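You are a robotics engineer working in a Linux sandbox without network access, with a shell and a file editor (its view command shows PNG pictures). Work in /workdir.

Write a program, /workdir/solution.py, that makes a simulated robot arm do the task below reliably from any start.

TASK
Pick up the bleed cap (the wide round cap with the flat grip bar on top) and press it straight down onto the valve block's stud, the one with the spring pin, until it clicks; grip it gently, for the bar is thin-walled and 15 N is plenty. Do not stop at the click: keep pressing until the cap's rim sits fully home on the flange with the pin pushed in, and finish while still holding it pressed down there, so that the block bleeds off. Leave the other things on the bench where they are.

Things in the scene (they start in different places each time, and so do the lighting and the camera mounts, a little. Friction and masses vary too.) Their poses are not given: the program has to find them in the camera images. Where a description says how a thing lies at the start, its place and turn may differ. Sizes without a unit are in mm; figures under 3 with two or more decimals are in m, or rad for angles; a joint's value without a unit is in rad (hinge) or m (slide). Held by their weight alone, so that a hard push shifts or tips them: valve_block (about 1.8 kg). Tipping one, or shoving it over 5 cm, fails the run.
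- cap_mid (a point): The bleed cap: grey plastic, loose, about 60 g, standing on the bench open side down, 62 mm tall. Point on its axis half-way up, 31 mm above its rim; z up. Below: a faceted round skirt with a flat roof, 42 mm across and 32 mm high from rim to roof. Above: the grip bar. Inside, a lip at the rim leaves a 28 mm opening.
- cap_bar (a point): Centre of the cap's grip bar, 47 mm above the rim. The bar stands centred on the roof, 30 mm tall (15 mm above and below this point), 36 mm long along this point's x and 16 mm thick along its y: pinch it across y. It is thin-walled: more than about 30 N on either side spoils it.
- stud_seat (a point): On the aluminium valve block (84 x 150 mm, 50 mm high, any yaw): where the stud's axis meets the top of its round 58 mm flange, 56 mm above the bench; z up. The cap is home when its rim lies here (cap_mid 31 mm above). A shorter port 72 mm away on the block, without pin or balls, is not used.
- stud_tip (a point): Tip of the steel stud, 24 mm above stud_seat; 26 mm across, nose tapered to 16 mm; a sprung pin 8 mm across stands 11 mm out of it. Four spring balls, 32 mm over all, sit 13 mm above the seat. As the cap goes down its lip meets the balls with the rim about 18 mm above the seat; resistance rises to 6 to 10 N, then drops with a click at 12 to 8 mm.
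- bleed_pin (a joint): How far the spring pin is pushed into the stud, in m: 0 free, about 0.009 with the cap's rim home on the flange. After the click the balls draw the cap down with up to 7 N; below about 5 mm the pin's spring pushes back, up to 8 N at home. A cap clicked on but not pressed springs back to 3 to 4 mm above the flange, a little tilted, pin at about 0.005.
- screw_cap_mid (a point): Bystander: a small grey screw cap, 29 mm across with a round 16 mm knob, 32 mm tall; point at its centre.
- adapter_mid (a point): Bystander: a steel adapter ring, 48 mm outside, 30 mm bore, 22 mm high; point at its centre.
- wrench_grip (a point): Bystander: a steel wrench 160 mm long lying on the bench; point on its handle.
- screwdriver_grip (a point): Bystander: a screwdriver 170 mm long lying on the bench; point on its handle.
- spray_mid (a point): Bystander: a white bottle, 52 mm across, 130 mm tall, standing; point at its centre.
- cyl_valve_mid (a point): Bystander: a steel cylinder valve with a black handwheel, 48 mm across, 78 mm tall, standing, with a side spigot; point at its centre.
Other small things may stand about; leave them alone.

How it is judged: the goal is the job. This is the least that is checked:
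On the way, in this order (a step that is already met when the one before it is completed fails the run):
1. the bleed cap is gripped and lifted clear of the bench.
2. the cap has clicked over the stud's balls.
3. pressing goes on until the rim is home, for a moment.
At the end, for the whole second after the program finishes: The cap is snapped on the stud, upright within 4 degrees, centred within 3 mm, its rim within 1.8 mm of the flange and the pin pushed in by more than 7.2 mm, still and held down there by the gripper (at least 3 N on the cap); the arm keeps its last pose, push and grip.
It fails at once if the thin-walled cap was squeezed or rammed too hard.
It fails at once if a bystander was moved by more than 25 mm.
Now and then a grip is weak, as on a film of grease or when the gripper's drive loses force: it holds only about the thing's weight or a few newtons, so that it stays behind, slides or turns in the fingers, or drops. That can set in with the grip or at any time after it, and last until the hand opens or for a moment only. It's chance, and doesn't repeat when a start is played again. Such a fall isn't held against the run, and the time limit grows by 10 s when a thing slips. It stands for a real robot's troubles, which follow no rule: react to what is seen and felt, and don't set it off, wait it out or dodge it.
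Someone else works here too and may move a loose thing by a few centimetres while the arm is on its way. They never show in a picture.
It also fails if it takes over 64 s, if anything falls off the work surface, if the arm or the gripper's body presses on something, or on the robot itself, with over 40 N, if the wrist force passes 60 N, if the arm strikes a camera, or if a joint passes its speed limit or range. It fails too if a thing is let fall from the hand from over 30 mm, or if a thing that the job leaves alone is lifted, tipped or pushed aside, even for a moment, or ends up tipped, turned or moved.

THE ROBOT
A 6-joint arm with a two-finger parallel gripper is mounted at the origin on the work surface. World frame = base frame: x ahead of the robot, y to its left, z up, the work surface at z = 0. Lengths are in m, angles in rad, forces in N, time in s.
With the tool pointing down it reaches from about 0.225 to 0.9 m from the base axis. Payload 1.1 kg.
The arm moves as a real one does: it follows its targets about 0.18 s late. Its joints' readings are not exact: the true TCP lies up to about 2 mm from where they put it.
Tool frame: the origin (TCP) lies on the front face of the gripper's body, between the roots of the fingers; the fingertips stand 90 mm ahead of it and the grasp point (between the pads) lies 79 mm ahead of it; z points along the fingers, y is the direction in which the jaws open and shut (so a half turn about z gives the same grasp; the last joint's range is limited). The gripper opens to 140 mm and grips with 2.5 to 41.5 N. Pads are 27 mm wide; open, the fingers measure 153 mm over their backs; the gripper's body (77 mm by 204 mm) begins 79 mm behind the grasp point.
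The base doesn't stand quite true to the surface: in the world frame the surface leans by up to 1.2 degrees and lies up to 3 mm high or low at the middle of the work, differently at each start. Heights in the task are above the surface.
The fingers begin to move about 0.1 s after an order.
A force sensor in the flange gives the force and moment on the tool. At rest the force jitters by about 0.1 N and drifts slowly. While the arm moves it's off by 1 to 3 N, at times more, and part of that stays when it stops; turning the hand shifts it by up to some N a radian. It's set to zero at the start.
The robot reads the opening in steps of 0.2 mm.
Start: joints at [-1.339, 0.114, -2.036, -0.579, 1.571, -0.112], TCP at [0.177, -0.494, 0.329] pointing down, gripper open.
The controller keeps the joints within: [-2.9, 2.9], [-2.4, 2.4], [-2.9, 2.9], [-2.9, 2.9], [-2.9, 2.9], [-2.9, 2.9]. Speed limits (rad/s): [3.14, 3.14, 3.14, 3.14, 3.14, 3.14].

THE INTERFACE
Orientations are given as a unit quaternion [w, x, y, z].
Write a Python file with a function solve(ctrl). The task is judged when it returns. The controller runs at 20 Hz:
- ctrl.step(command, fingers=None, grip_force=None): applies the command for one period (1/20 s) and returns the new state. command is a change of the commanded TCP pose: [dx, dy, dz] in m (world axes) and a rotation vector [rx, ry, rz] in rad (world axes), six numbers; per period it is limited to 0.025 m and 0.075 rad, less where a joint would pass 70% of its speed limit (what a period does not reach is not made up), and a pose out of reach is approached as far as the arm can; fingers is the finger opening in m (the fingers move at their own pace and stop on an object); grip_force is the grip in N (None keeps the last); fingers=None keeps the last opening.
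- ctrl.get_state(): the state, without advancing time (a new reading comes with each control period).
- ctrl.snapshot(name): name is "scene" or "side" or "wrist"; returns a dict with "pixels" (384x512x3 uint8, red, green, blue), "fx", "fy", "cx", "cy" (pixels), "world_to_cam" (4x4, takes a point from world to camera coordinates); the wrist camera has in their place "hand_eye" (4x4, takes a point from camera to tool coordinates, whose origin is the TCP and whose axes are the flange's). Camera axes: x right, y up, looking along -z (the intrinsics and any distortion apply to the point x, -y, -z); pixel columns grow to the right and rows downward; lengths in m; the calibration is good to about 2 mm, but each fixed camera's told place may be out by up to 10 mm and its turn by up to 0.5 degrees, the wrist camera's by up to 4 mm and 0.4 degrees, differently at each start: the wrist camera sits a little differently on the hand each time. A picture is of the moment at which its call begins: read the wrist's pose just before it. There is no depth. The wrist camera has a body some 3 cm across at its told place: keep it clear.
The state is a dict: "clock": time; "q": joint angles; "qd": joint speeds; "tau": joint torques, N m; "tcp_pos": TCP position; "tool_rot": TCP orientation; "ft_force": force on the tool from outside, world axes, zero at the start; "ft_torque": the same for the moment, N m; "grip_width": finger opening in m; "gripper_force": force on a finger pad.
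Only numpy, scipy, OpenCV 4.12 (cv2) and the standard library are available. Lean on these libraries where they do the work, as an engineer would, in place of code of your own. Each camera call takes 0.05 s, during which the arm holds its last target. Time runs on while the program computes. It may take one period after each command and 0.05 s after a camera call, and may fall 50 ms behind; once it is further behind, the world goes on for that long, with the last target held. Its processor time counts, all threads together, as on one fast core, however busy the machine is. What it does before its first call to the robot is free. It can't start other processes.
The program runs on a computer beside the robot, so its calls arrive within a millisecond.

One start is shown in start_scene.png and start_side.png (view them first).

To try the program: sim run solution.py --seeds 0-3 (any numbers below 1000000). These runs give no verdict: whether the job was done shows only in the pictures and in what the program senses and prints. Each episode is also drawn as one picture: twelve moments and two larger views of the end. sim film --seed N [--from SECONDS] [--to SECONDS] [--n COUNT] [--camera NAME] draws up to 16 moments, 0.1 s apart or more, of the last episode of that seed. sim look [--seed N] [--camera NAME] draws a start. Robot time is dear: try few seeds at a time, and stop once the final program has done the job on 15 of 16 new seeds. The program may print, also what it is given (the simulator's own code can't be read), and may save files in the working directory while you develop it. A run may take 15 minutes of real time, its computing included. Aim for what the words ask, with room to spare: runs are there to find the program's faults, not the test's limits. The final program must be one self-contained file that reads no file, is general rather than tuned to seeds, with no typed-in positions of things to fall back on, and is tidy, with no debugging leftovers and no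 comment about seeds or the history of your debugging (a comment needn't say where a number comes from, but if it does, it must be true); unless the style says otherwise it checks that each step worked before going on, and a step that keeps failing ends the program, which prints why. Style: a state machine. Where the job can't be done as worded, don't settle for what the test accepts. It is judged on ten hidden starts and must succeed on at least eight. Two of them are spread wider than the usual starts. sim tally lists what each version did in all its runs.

View /workdir/start_scene.png

View /workdir/start_side.png

```bash
cd /workdir; ls -la; sim --help; sim run --help; sim look --help; sim film --help; nproc; python3 -c "import cv2,scipy,numpy;print(cv2.__version__,scipy.__version__,numpy.__version__)"
```

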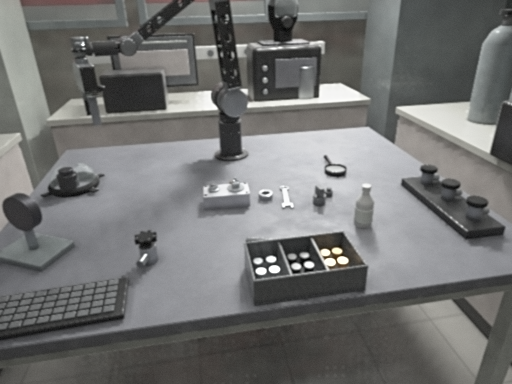

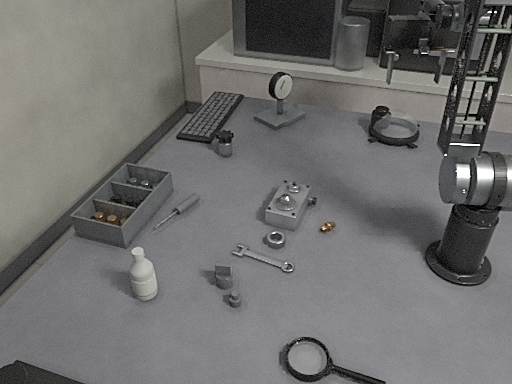

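```text
total 556
drwxr-xr-x  3 agent agent   4096 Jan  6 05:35 .
drwxr-xr-x 23 root  root    4096 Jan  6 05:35 ..
drwxr-xr-x  2 agent agent   4096 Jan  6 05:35 pics
-rw-r--r--  1 agent agent 254664 Jan  1  1970 start_scene.png
-rw-r--r--  1 agent agent 297814 Jan  1  1970 start_side.png
usage: sim [-h] {run,look,film,tally} ...

positional arguments:
  {run,look,film,tally}

options:
  -h, --help            show this help message and exit
usage: sim run [-h] [--seeds SEEDS] [--film] program

positional arguments:
  program

options:
  -h, --help     show this help message and exit
  --seeds SEEDS
  --film
usage: sim look [-h] [--seed SEED] [--camera CAMERA]

options:
  -h, --help       show this help message and exit
  --seed SEED
  --camera CAMERA
usage: sim film [-h] [--seed SEED] [--from START] [--to STOP] [--n N]
                [--camera CAMERA]

options:
  -h, --help       show this help message and exit
  --seed SEED
  --from START
  --to STOP
  --n N
  --camera CAMERA
4
4.12.0 1.16.1 2.3.5
```

```bash
cd /workdir; for s in 1 2 3 4 5 6; do for c in scene side; do sim look --seed $s --camera $c; done; done; sim look --seed 1 --camera wrist; ls pics; sim tally
```

```text
picture: /workdir/pics/look_1.png
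picture: /workdir/pics/look_2.png
picture: /workdir/pics/look_3.png
picture: /workdir/pics/look_4.png
picture: /workdir/pics/look_5.png
picture: /workdir/pics/look_6.png
picture: /workdir/pics/look_7.png
picture: /workdir/pics/look_8.png
picture: /workdir/pics/look_9.png
picture: /workdir/pics/look_10.png
picture: /workdir/pics/look_11.png
picture: /workdir/pics/look_12.png
picture: /workdir/pics/look_13.png
look_1.png
look_10.png
look_11.png
look_12.png
look_13.png
look_2.png
look_3.png
look_4.png
look_5.png
look_6.png
look_7.png
look_8.png
look_9.png
no runs yet
```

```bash
cd /workdir; python3 -c "
import cv2,numpy as np
I=[cv2.imread(f'pics/look_{i}.png') for i in range(1,14)]
print([i.shape for i in I])
cv2.imwrite('m.png',np.vstack([np.hstack(I[i:i+4]) for i in (0,4,8)]))"
```

View /workdir/m.png

View /workdir/pics/look_13.png

```text
[(384, 512, 3), (384, 512, 3), (384, 512, 3), (384, 512, 3), (384, 512, 3), (384, 512, 3), (384, 512, 3), (384, 512, 3), (384, 512, 3), (384, 512, 3), (384, 512, 3), (384, 512, 3), (384, 512, 3)]
```

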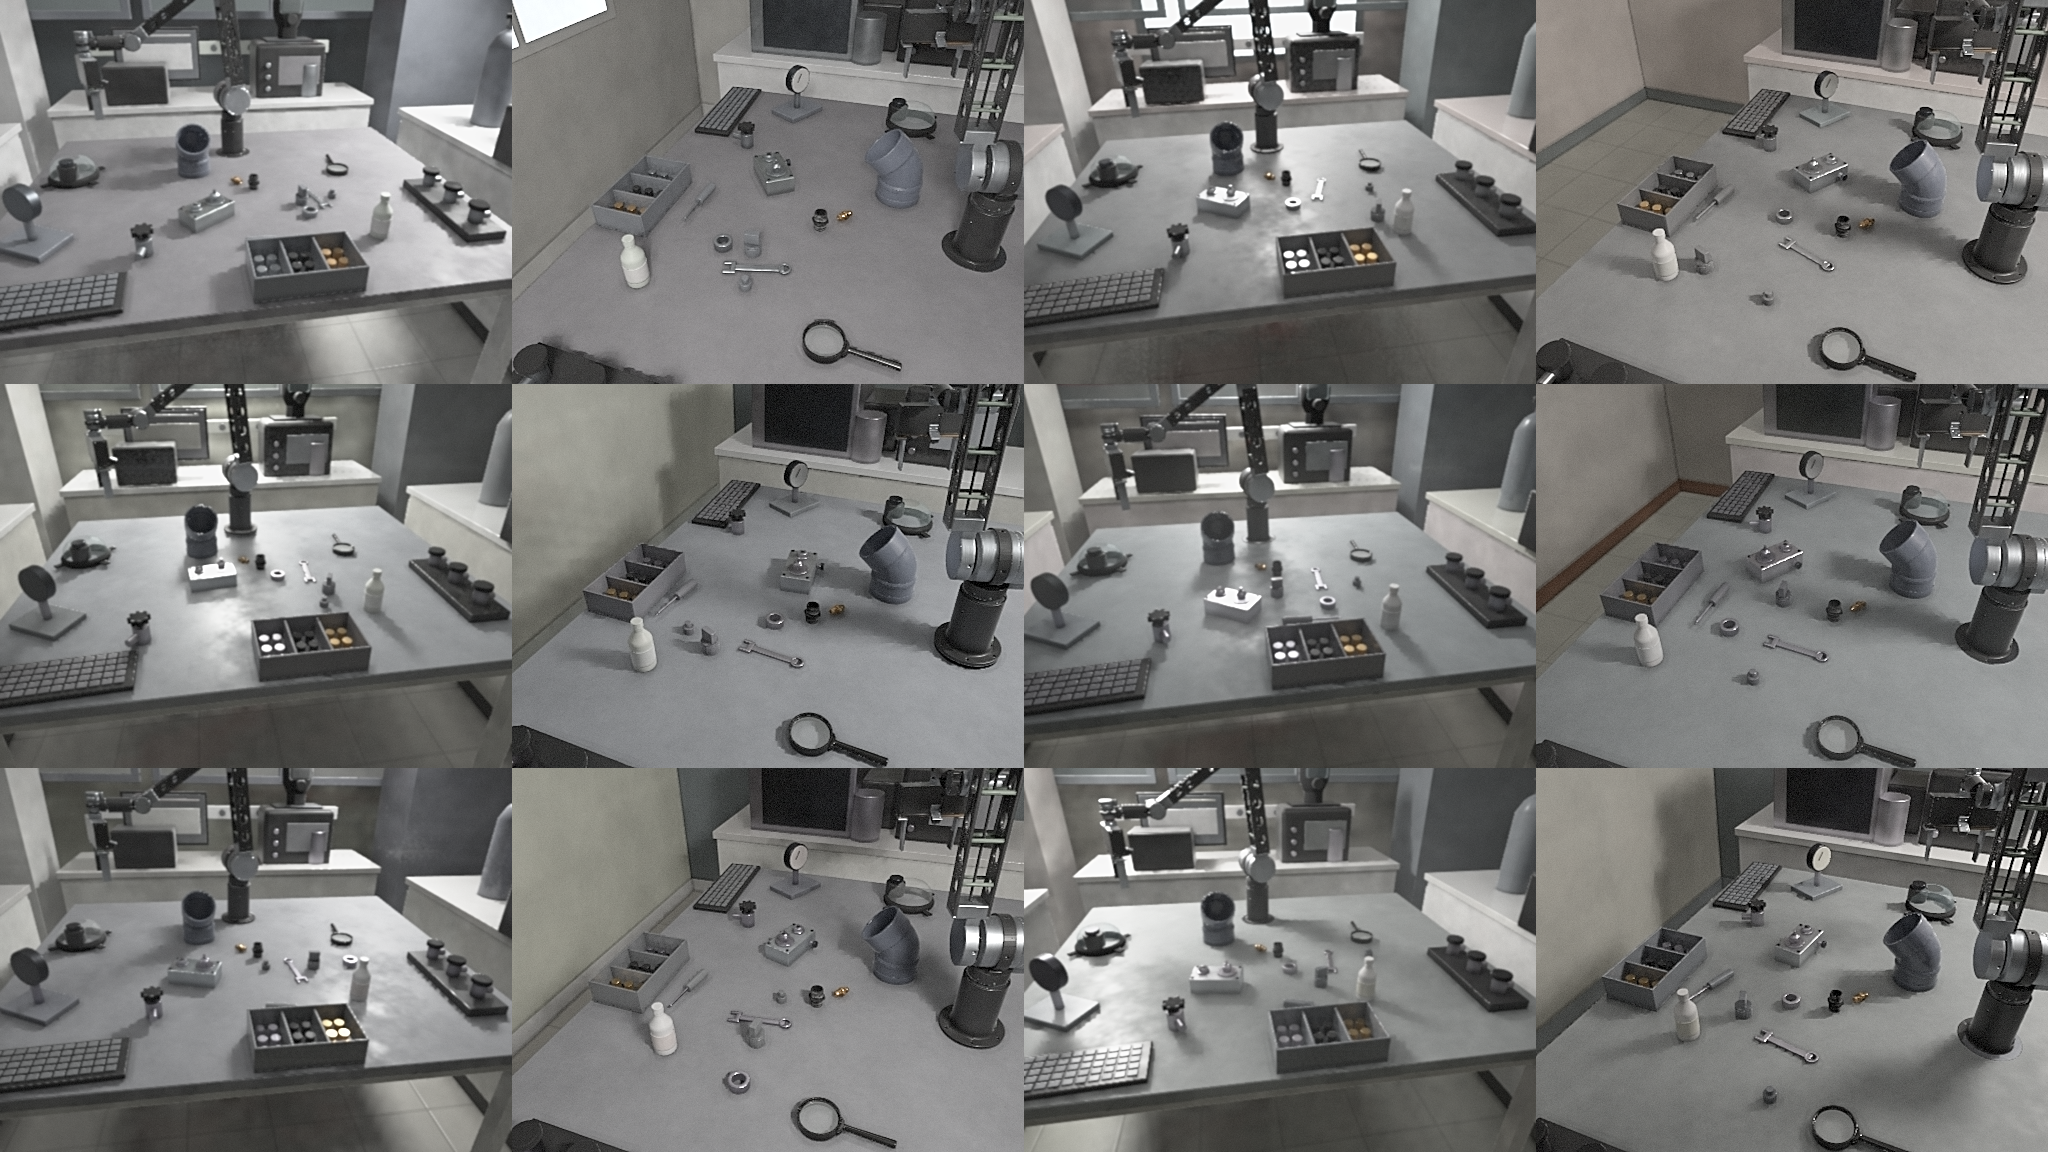

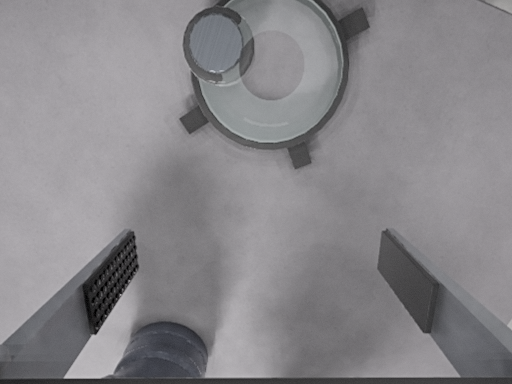

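```bash
cd /workdir; mkdir -p dev; cat > dev/p0.py <<'E'
import numpy as np
np.set_printoptions(precision=4,suppress=True)
def solve(ctrl):
    print(ctrl.get_state())
    for n in ("scene","side","wrist"):
        s=ctrl.snapshot(n)
        print(n,{k:v for k,v in s.items() if k!='pixels'})
        if 'world_to_cam' in s: print(np.linalg.inv(s['world_to_cam']))
E
sim run dev/p0.py --seeds 1
```

```text
seed 1: ran (1.45 s)
  peaks (forces smoothed over 0.04 s; joint_speed as a share of its limit): {'wrist_N': 0.03, 'joint_speed': 0.0}
  printed:
    {'clock': 0.0, 'q': array([-1.339 ,  0.1138, -2.037 , -0.5778,  1.5708, -0.112 ]), 'qd': array([-0.0005, -0.    , -0.0012,  0.0002,  0.001 , -0.    ]), 'tau': array([  0.2079, -14.574 ,  10.2503,  -2.1473,   0.0171,   0.0048]), 'tcp_pos': array([ 0.1768, -0.4937,  0.328 ]), 'tool_rot': array([-0.0007,  0.8176, -0.5757, -0.0008]), 'ft_force': array([0., 0., 0.]), 'ft_torque': array([0.0057, 0.0038, 0.0021]), 'gripper_force': 0.0, 'grip_width': 0.13962}
    scene {'fx': 384.1778962008694, 'fy': 384.1778962008694, 'cx': 260.0822691930113, 'cy': 185.6482775529216, 'world_to_cam': array([[ 0.1664,  0.986 ,  0.0066, -0.12  ],
           [-0.4212,  0.065 ,  0.9047,  0.1511],
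           [ 0.8916, -0.1533,  0.4261, -1.6803],
           [ 0.    ,  0.    ,  0.    ,  1.    ]])}
    [[ 0.1664 -0.4212  0.8916  1.5817]
     [ 0.986   0.065  -0.1533 -0.1491]
     [ 0.0066  0.9047  0.4261  0.58  ]
     [ 0.      0.      0.      1.    ]]
    side {'fx': 446.48019303761924, 'fy': 446.48019303761924, 'cx': 255.1165245092062, 'cy': 189.24083826812665, 'world_to_cam': array([[-0.9443, -0.329 ,  0.0001,  0.4963],
           [ 0.1935, -0.5553,  0.8088, -0.151 ],
           [-0.2661,  0.7638,  0.588 , -1.0822],
           [ 0.    ,  0.    ,  0.    ,  1.    ]])}
    [[-0.9443  0.1935 -0.2661  0.21  ]
     [-0.329  -0.5553  0.7638  0.9061]
     [ 0.0001  0.8088  0.588   0.7585]
     [ 0.      0.      0.      1.    ]]
    wrist {'fx': 326.42859051042046, 'fy': 326.42859051042046, 'cx': 252.8266907147633, 'cy': 191.93657282689122, 'hand_eye': array([[ 0.0005,  0.9576,  0.2882,  0.0852],
           [ 1.    , -0.0003, -0.0009, -0.0071],
           [-0.0008,  0.2882, -0.9576, -0.0835],
           [ 0.    ,  0.    ,  0.    ,  1.    ]])}
1 run
```

```bash
cd /workdir; python3 -c "
import numpy as np
T=np.array([[-0.9443,0.1935,-0.2661,0.21],[-0.329,-0.5553,0.7638,0.9061],[0.0001,0.8088,0.588,0.7585]])
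def b(u,v,z=0.01):
    d=T[:,:3]@[(u-255)/446.5,-(v-189)/446.5,-1];return (T[:,3]+d*(z-T[2,3])/d[2]).round(3)
for p in [(241,250),(167,268),(197,264),(247,215),(243,272),(207,244),(233,287),(232,300),(226,316),(233,330),(268,230)]: print(b(*p))
for p in [(262,168),(285,168),(290,182),(238,172),(277,172),(265,170),(288,200)]: print('blk',b(*p,0.05))
print('elbow',b(385,195),b(370,135,.15),'bottle',b(123,280),b(123,238,.13),'tray',b(150,200))
"
```

```text
[0.499 0.18  0.01 ]
[0.638 0.291 0.01 ]
[0.578 0.257 0.01 ]
[0.53  0.051 0.01 ]
[0.469 0.245 0.01 ]
[0.584 0.188 0.01 ]
[0.474 0.294 0.01 ]
[0.463 0.329 0.01 ]
[0.459 0.371 0.01 ]
[0.433 0.398 0.01 ]
[0.46 0.09 0.01]
blk [ 0.545 -0.118  0.05 ]
blk [ 0.483 -0.14   0.05 ]
blk [ 0.45  -0.077  0.05 ]
blk [ 0.603 -0.076  0.05 ]
blk [ 0.499 -0.113  0.05 ]
blk [ 0.534 -0.111  0.05 ]
blk [0.433 0.004 0.05 ]
elbow [ 0.196 -0.159  0.01 ] [ 0.267 -0.231  0.15 ] bottle [0.713 0.356 0.01 ] [0.697 0.344 0.13 ] tray [0.805 0.078 0.01 ]
```

```bash
cd /workdir; cat > dev/p1.py <<'E'
import numpy as np, pickle, os, time
from scipy.spatial.transform import Rotation as Rot
np.set_printoptions(precision=4,suppress=True)
def Rq(q): return Rot.from_quat([q[1],q[2],q[3],q[0]])
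def down(yaw,pitch=0): return Rot.from_euler('z',yaw)*Rot.from_euler('y',-pitch)*Rot.from_euler('x',np.pi)
def solve(ctrl):
    s=ctrl.get_state(); P=[s['tcp_pos'].copy(),Rq(s['tool_rot'])]; D=[];L=[]
    def move(p,R,v=0.35,w=1.0):
        p0,R0=P; d=np.array(p)-p0; r=(R*R0.inv()).as_rotvec()
        n=int(max(np.linalg.norm(d)/v,np.linalg.norm(r)/w,0.3)*1.5*20)+1
        a=np.linspace(0,1,n+1); a=a*a*(3-2*a)
        for k in np.diff(a): L.append(ctrl.step(np.r_[d*k,r*k]))
        P[:]=np.array(p),R
        for k in range(10): L.append(ctrl.step(np.zeros(6)))
        s=L[-1];print(s['clock'],s['tcp_pos']-p,(Rq(s['tool_rot'])*R.inv()).as_rotvec(),s['ft_force'],s['q'])
    def snap(n='wrist'):
        s=ctrl.get_state(); D.append((n,s,ctrl.snapshot(n)))
    snap('scene');snap('side')
    for p,R in [([.55,-.12,.33],down(0)),([.55,.08,.33],down(0)),([.55,.28,.33],down(0)),([.52,.22,.2],down(0)),([.52,.08,.2],down(0)),([.52,-.1,.23],down(0)),([.52,-.1,.23],down(1.2))]:
        move(p,R);snap()
    k=len([f for f in os.listdir('/workdir/dev') if f.startswith('d1_')])
    pickle.dump((D,L),open(f'/workdir/dev/d1_{k}.pkl','wb'))
E
sim run dev/p1.py --seeds 1-3; ls dev; python3 -c "
import pickle,cv2,numpy as np
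R=[]
for k in range(3):
    D,L=pickle.load(open(f'dev/d1_{k}.pkl','rb'))
    R.append(np.hstack([D[i][2]['pixels'][...,::-1] for i in (2,4,5,7)]))
cv2.imwrite('m.png',np.vstack(R))"
```

View /workdir/m.png

```text
seed 1: ran (13.3 s)
  peaks (forces smoothed over 0.04 s; joint_speed as a share of its limit): {'wrist_N': 1.19, 'joint_speed': 0.3}
  printed:
    2.9 [-0.0001 -0.0009  0.0009] [-0.0004 -0.0024 -0.0007] [ 1.0018  4.3382 -0.2944] [-0.3209  0.1915 -1.9365 -0.5595  1.5712 -0.3202]
    4.35 [ 0.0001 -0.0012  0.0008] [-0.0002 -0.0022 -0.001 ] [ 1.1362  4.3435 -0.0648] [ 0.0366  0.1764 -1.9556 -0.5634  1.5706  0.0375]
    5.8 [ 0.0003 -0.0013  0.001 ] [-0.0002 -0.0024 -0.001 ] [1.2723 4.0451 0.0743] [ 0.3738  0.3025 -1.7889 -0.5227  1.5697  0.3749]
    7.0 [ 0.0004 -0.0001  0.0017] [ 0.     -0.0037  0.0005] [1.5991 4.5694 0.2527] [ 0.2961  0.4145 -2.0716 -0.9189  1.5697  0.2955]
    8.2 [0.0001 0.0001 0.0006] [-0.0002 -0.0019  0.0011] [1.7431 4.6161 0.0953] [ 0.0412  0.3546 -2.1789 -0.9646  1.5705  0.0401]
    9.55 [0.0001 0.0002 0.0006] [-0.0001 -0.0018  0.0011] [ 1.4864  4.834  -0.0328] [-0.3008  0.2947 -2.1455 -0.8711  1.5713 -0.3019]
    11.95 [ 0.0001 -0.0005  0.0007] [ 0.0019 -0.0009 -0.0001] [-2.0175  6.8267 -0.1799] [-0.3025  0.2947 -2.144  -0.8682  1.5729 -1.5024]
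seed 2: ran (13.3 s)
  peaks (forces smoothed over 0.04 s; joint_speed as a share of its limit): {'wrist_N': 1.19, 'joint_speed': 0.3}; upsets: ['cap was moved 19 mm at 6.4 s']
  printed:
    2.9 [-0.0002 -0.0004  0.0006] [-0.0003 -0.0017 -0.0007] [-0.4446  1.1904 -0.095 ] [-0.3201  0.1914 -1.9372 -0.5595  1.571  -0.3194]
    4.35 [ 0.     -0.0007  0.0005] [ 0.     -0.0016 -0.001 ] [-0.0519  1.0196  0.2073] [ 0.0374  0.1766 -1.9558 -0.5633  1.5707  0.0384]
    5.8 [ 0.0001 -0.0008  0.0007] [-0.0001 -0.0018 -0.001 ] [-0.1926  1.0034  0.1474] [ 0.3746  0.303  -1.7887 -0.5225  1.57    0.3756]
    7.0 [0.0003 0.0004 0.0015] [ 0.0002 -0.0031  0.0005] [0.1616 1.5516 0.1586] [ 0.2969  0.415  -2.0714 -0.9186  1.57    0.2964]
    8.2 [-0.      0.0006  0.0004] [-0.0002 -0.0013  0.0011] [-0.0031  1.5589  0.2923] [ 0.0421  0.355  -2.179  -0.9645  1.5706  0.041 ]
    9.55 [-0.0001  0.0007  0.0003] [-0.     -0.0013  0.0011] [-0.3545  1.573  -0.0328] [-0.2999  0.2948 -2.146  -0.8712  1.5711 -0.301 ]
    11.95 [-0.     -0.0001  0.0004] [ 0.0014 -0.0006 -0.0001] [-1.5468  1.755   0.1552] [-0.3016  0.2948 -2.1448 -0.8689  1.5723 -1.5015]
seed 3: ran (13.3 s)
  peaks (forces smoothed over 0.04 s; joint_speed as a share of its limit): {'wrist_N': 1.2, 'joint_speed': 0.3}; upsets: ['cap was moved 25 mm at 3.8 s']
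  printed:
    2.9 [-0.0001 -0.0008  0.0012] [-0.0005 -0.003  -0.0007] [-1.511  -0.1794 -0.3911] [-0.3209  0.1909 -1.9365 -0.5596  1.5713 -0.3201]
    4.35 [ 0.0001 -0.0012  0.0011] [-0.0003 -0.0029 -0.001 ] [-1.7953 -0.2953 -0.3492] [ 0.0366  0.1758 -1.9556 -0.5634  1.5704  0.0377]
    5.8 [ 0.0002 -0.0012  0.0013] [-0.0003 -0.003  -0.0011] [-0.9475 -0.1821 -0.518 ] [ 0.374   0.302  -1.7888 -0.5227  1.5694  0.3751]
    7.0 [ 0.0004 -0.      0.0021] [-0.0001 -0.0044  0.0005] [-1.3315  0.0242 -0.1535] [ 0.2963  0.4138 -2.0717 -0.9189  1.5694  0.2958]
    8.2 [0.0001 0.0002 0.001 ] [-0.0003 -0.0026  0.001 ] [-1.3521  0.2172 -0.4691] [ 0.0413  0.3538 -2.179  -0.9647  1.5704  0.0403]
    9.55 [0.     0.0002 0.0009] [-0.0002 -0.0026  0.0011] [-1.6654  0.2216 -0.313 ] [-0.3007  0.2939 -2.1456 -0.8712  1.5713 -0.3018]
    11.95 [ 0.0001 -0.0005  0.0011] [ 0.0024 -0.0013 -0.0001] [-1.8922 -0.8161 -0.8022] [-0.3026  0.2938 -2.144  -0.8675  1.5735 -1.5025]
seed 1 drawn, picture: /workdir/pics/film_4_1.png
seed 2 drawn, picture: /workdir/pics/film_4_2.png
seed 3 drawn, picture: /workdir/pics/film_4_3.png
3 run
d1_0.pkl
d1_1.pkl
d1_2.pkl
p0.py
p1.py
```

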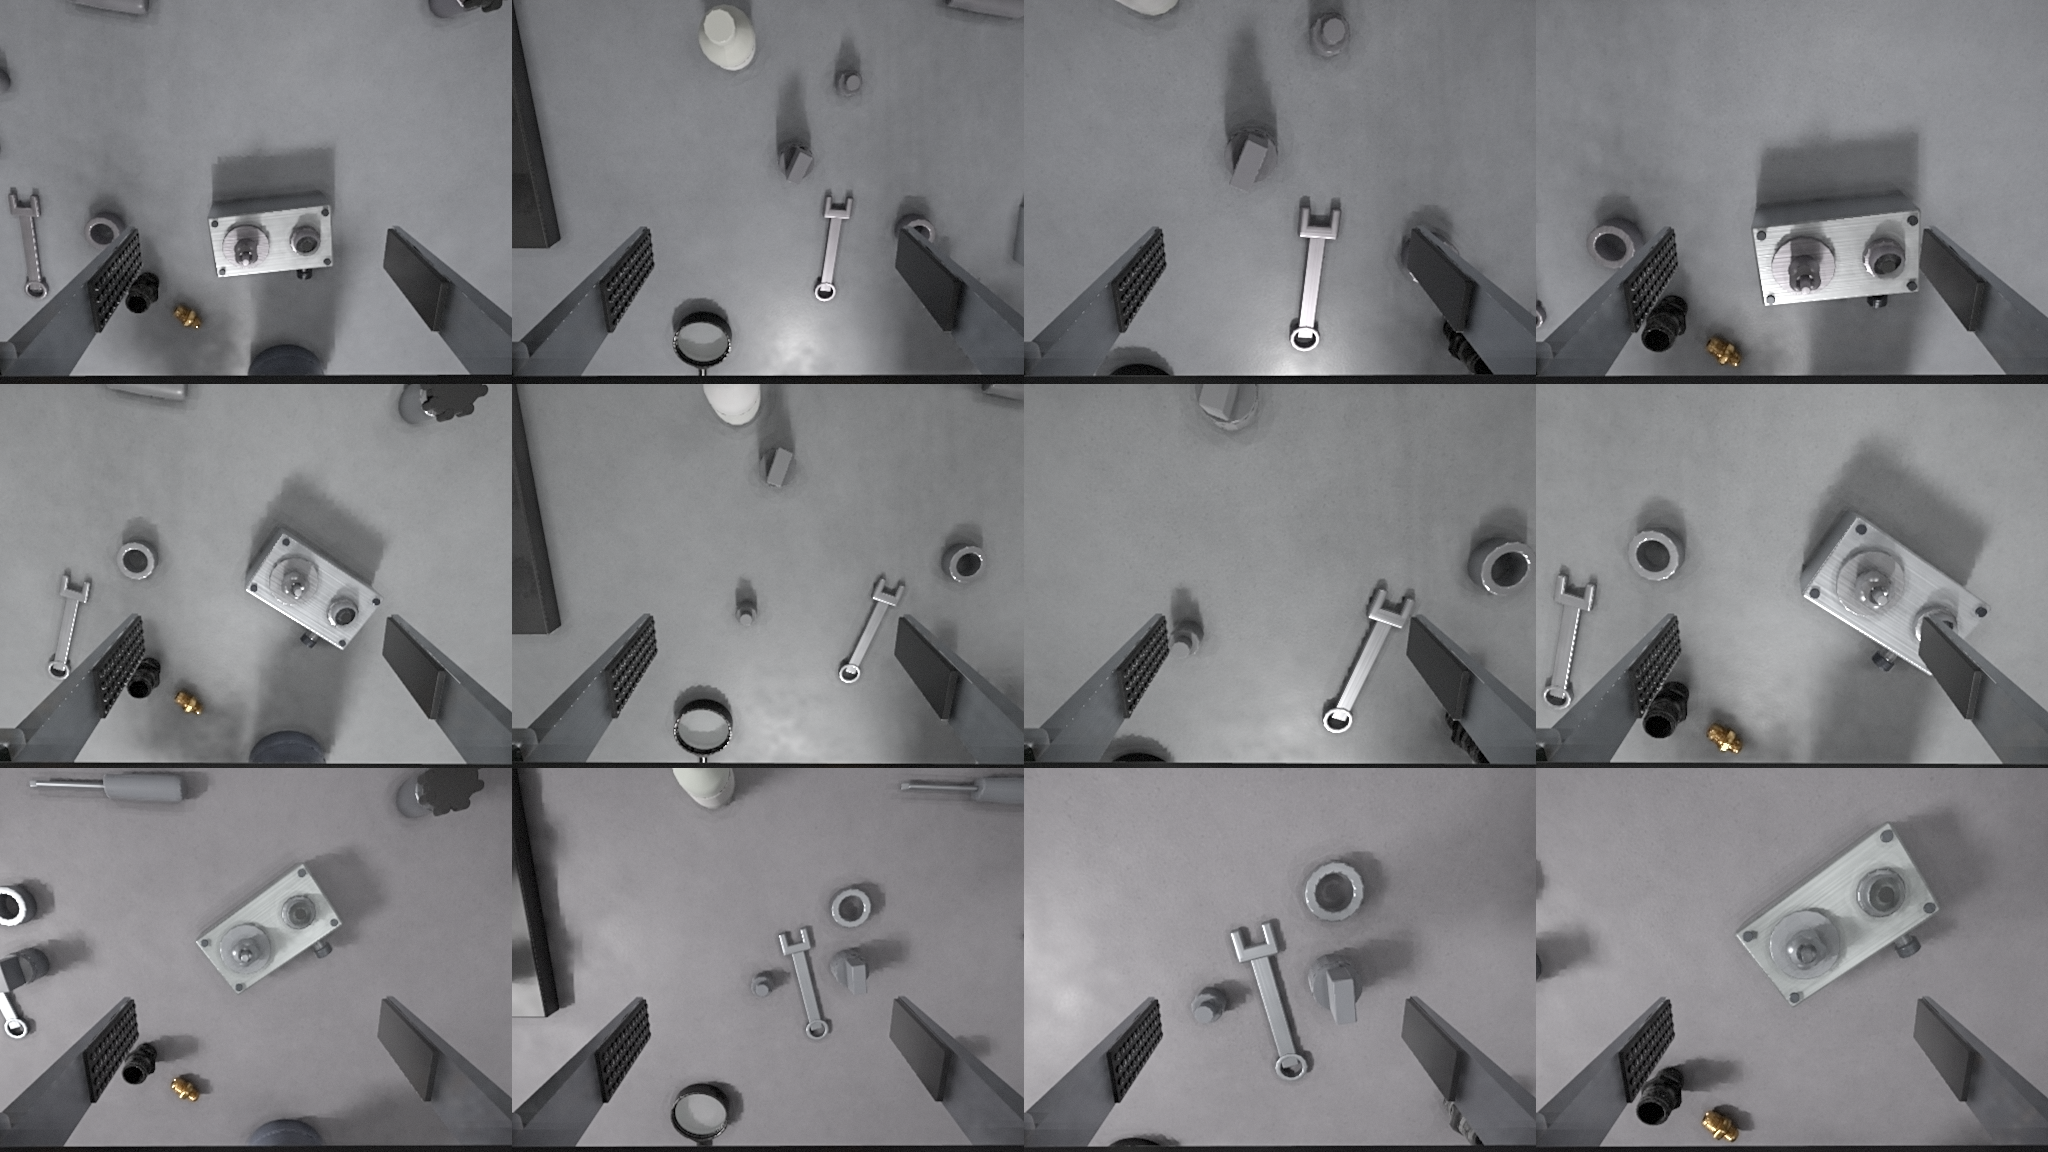

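```bash
cd /workdir; python3 -c "
import pickle,cv2,numpy as np
A=[pickle.load(open(f'dev/d1_{k}.pkl','rb'))[0] for k in range(3)]
def c(k,i,u,v,r):
    im=cv2.getRectSubPix(A[k][i][2]['pixels'][...,::-1].copy(),(2*r,2*r),(u,v)); return cv2.resize(im,(600,600),interpolation=cv2.INTER_CUBIC)
cv2.imwrite('m.png',np.vstack([np.hstack([c(0,5,228,160,50),c(1,4,268,85,40),c(2,5,312,220,50)]),np.hstack([c(0,7,305,255,100),c(1,8,256,220,120),c(2,7,300,145,110)])]))"
```

View /workdir/m.png

View /workdir/pics/film_4_2.png

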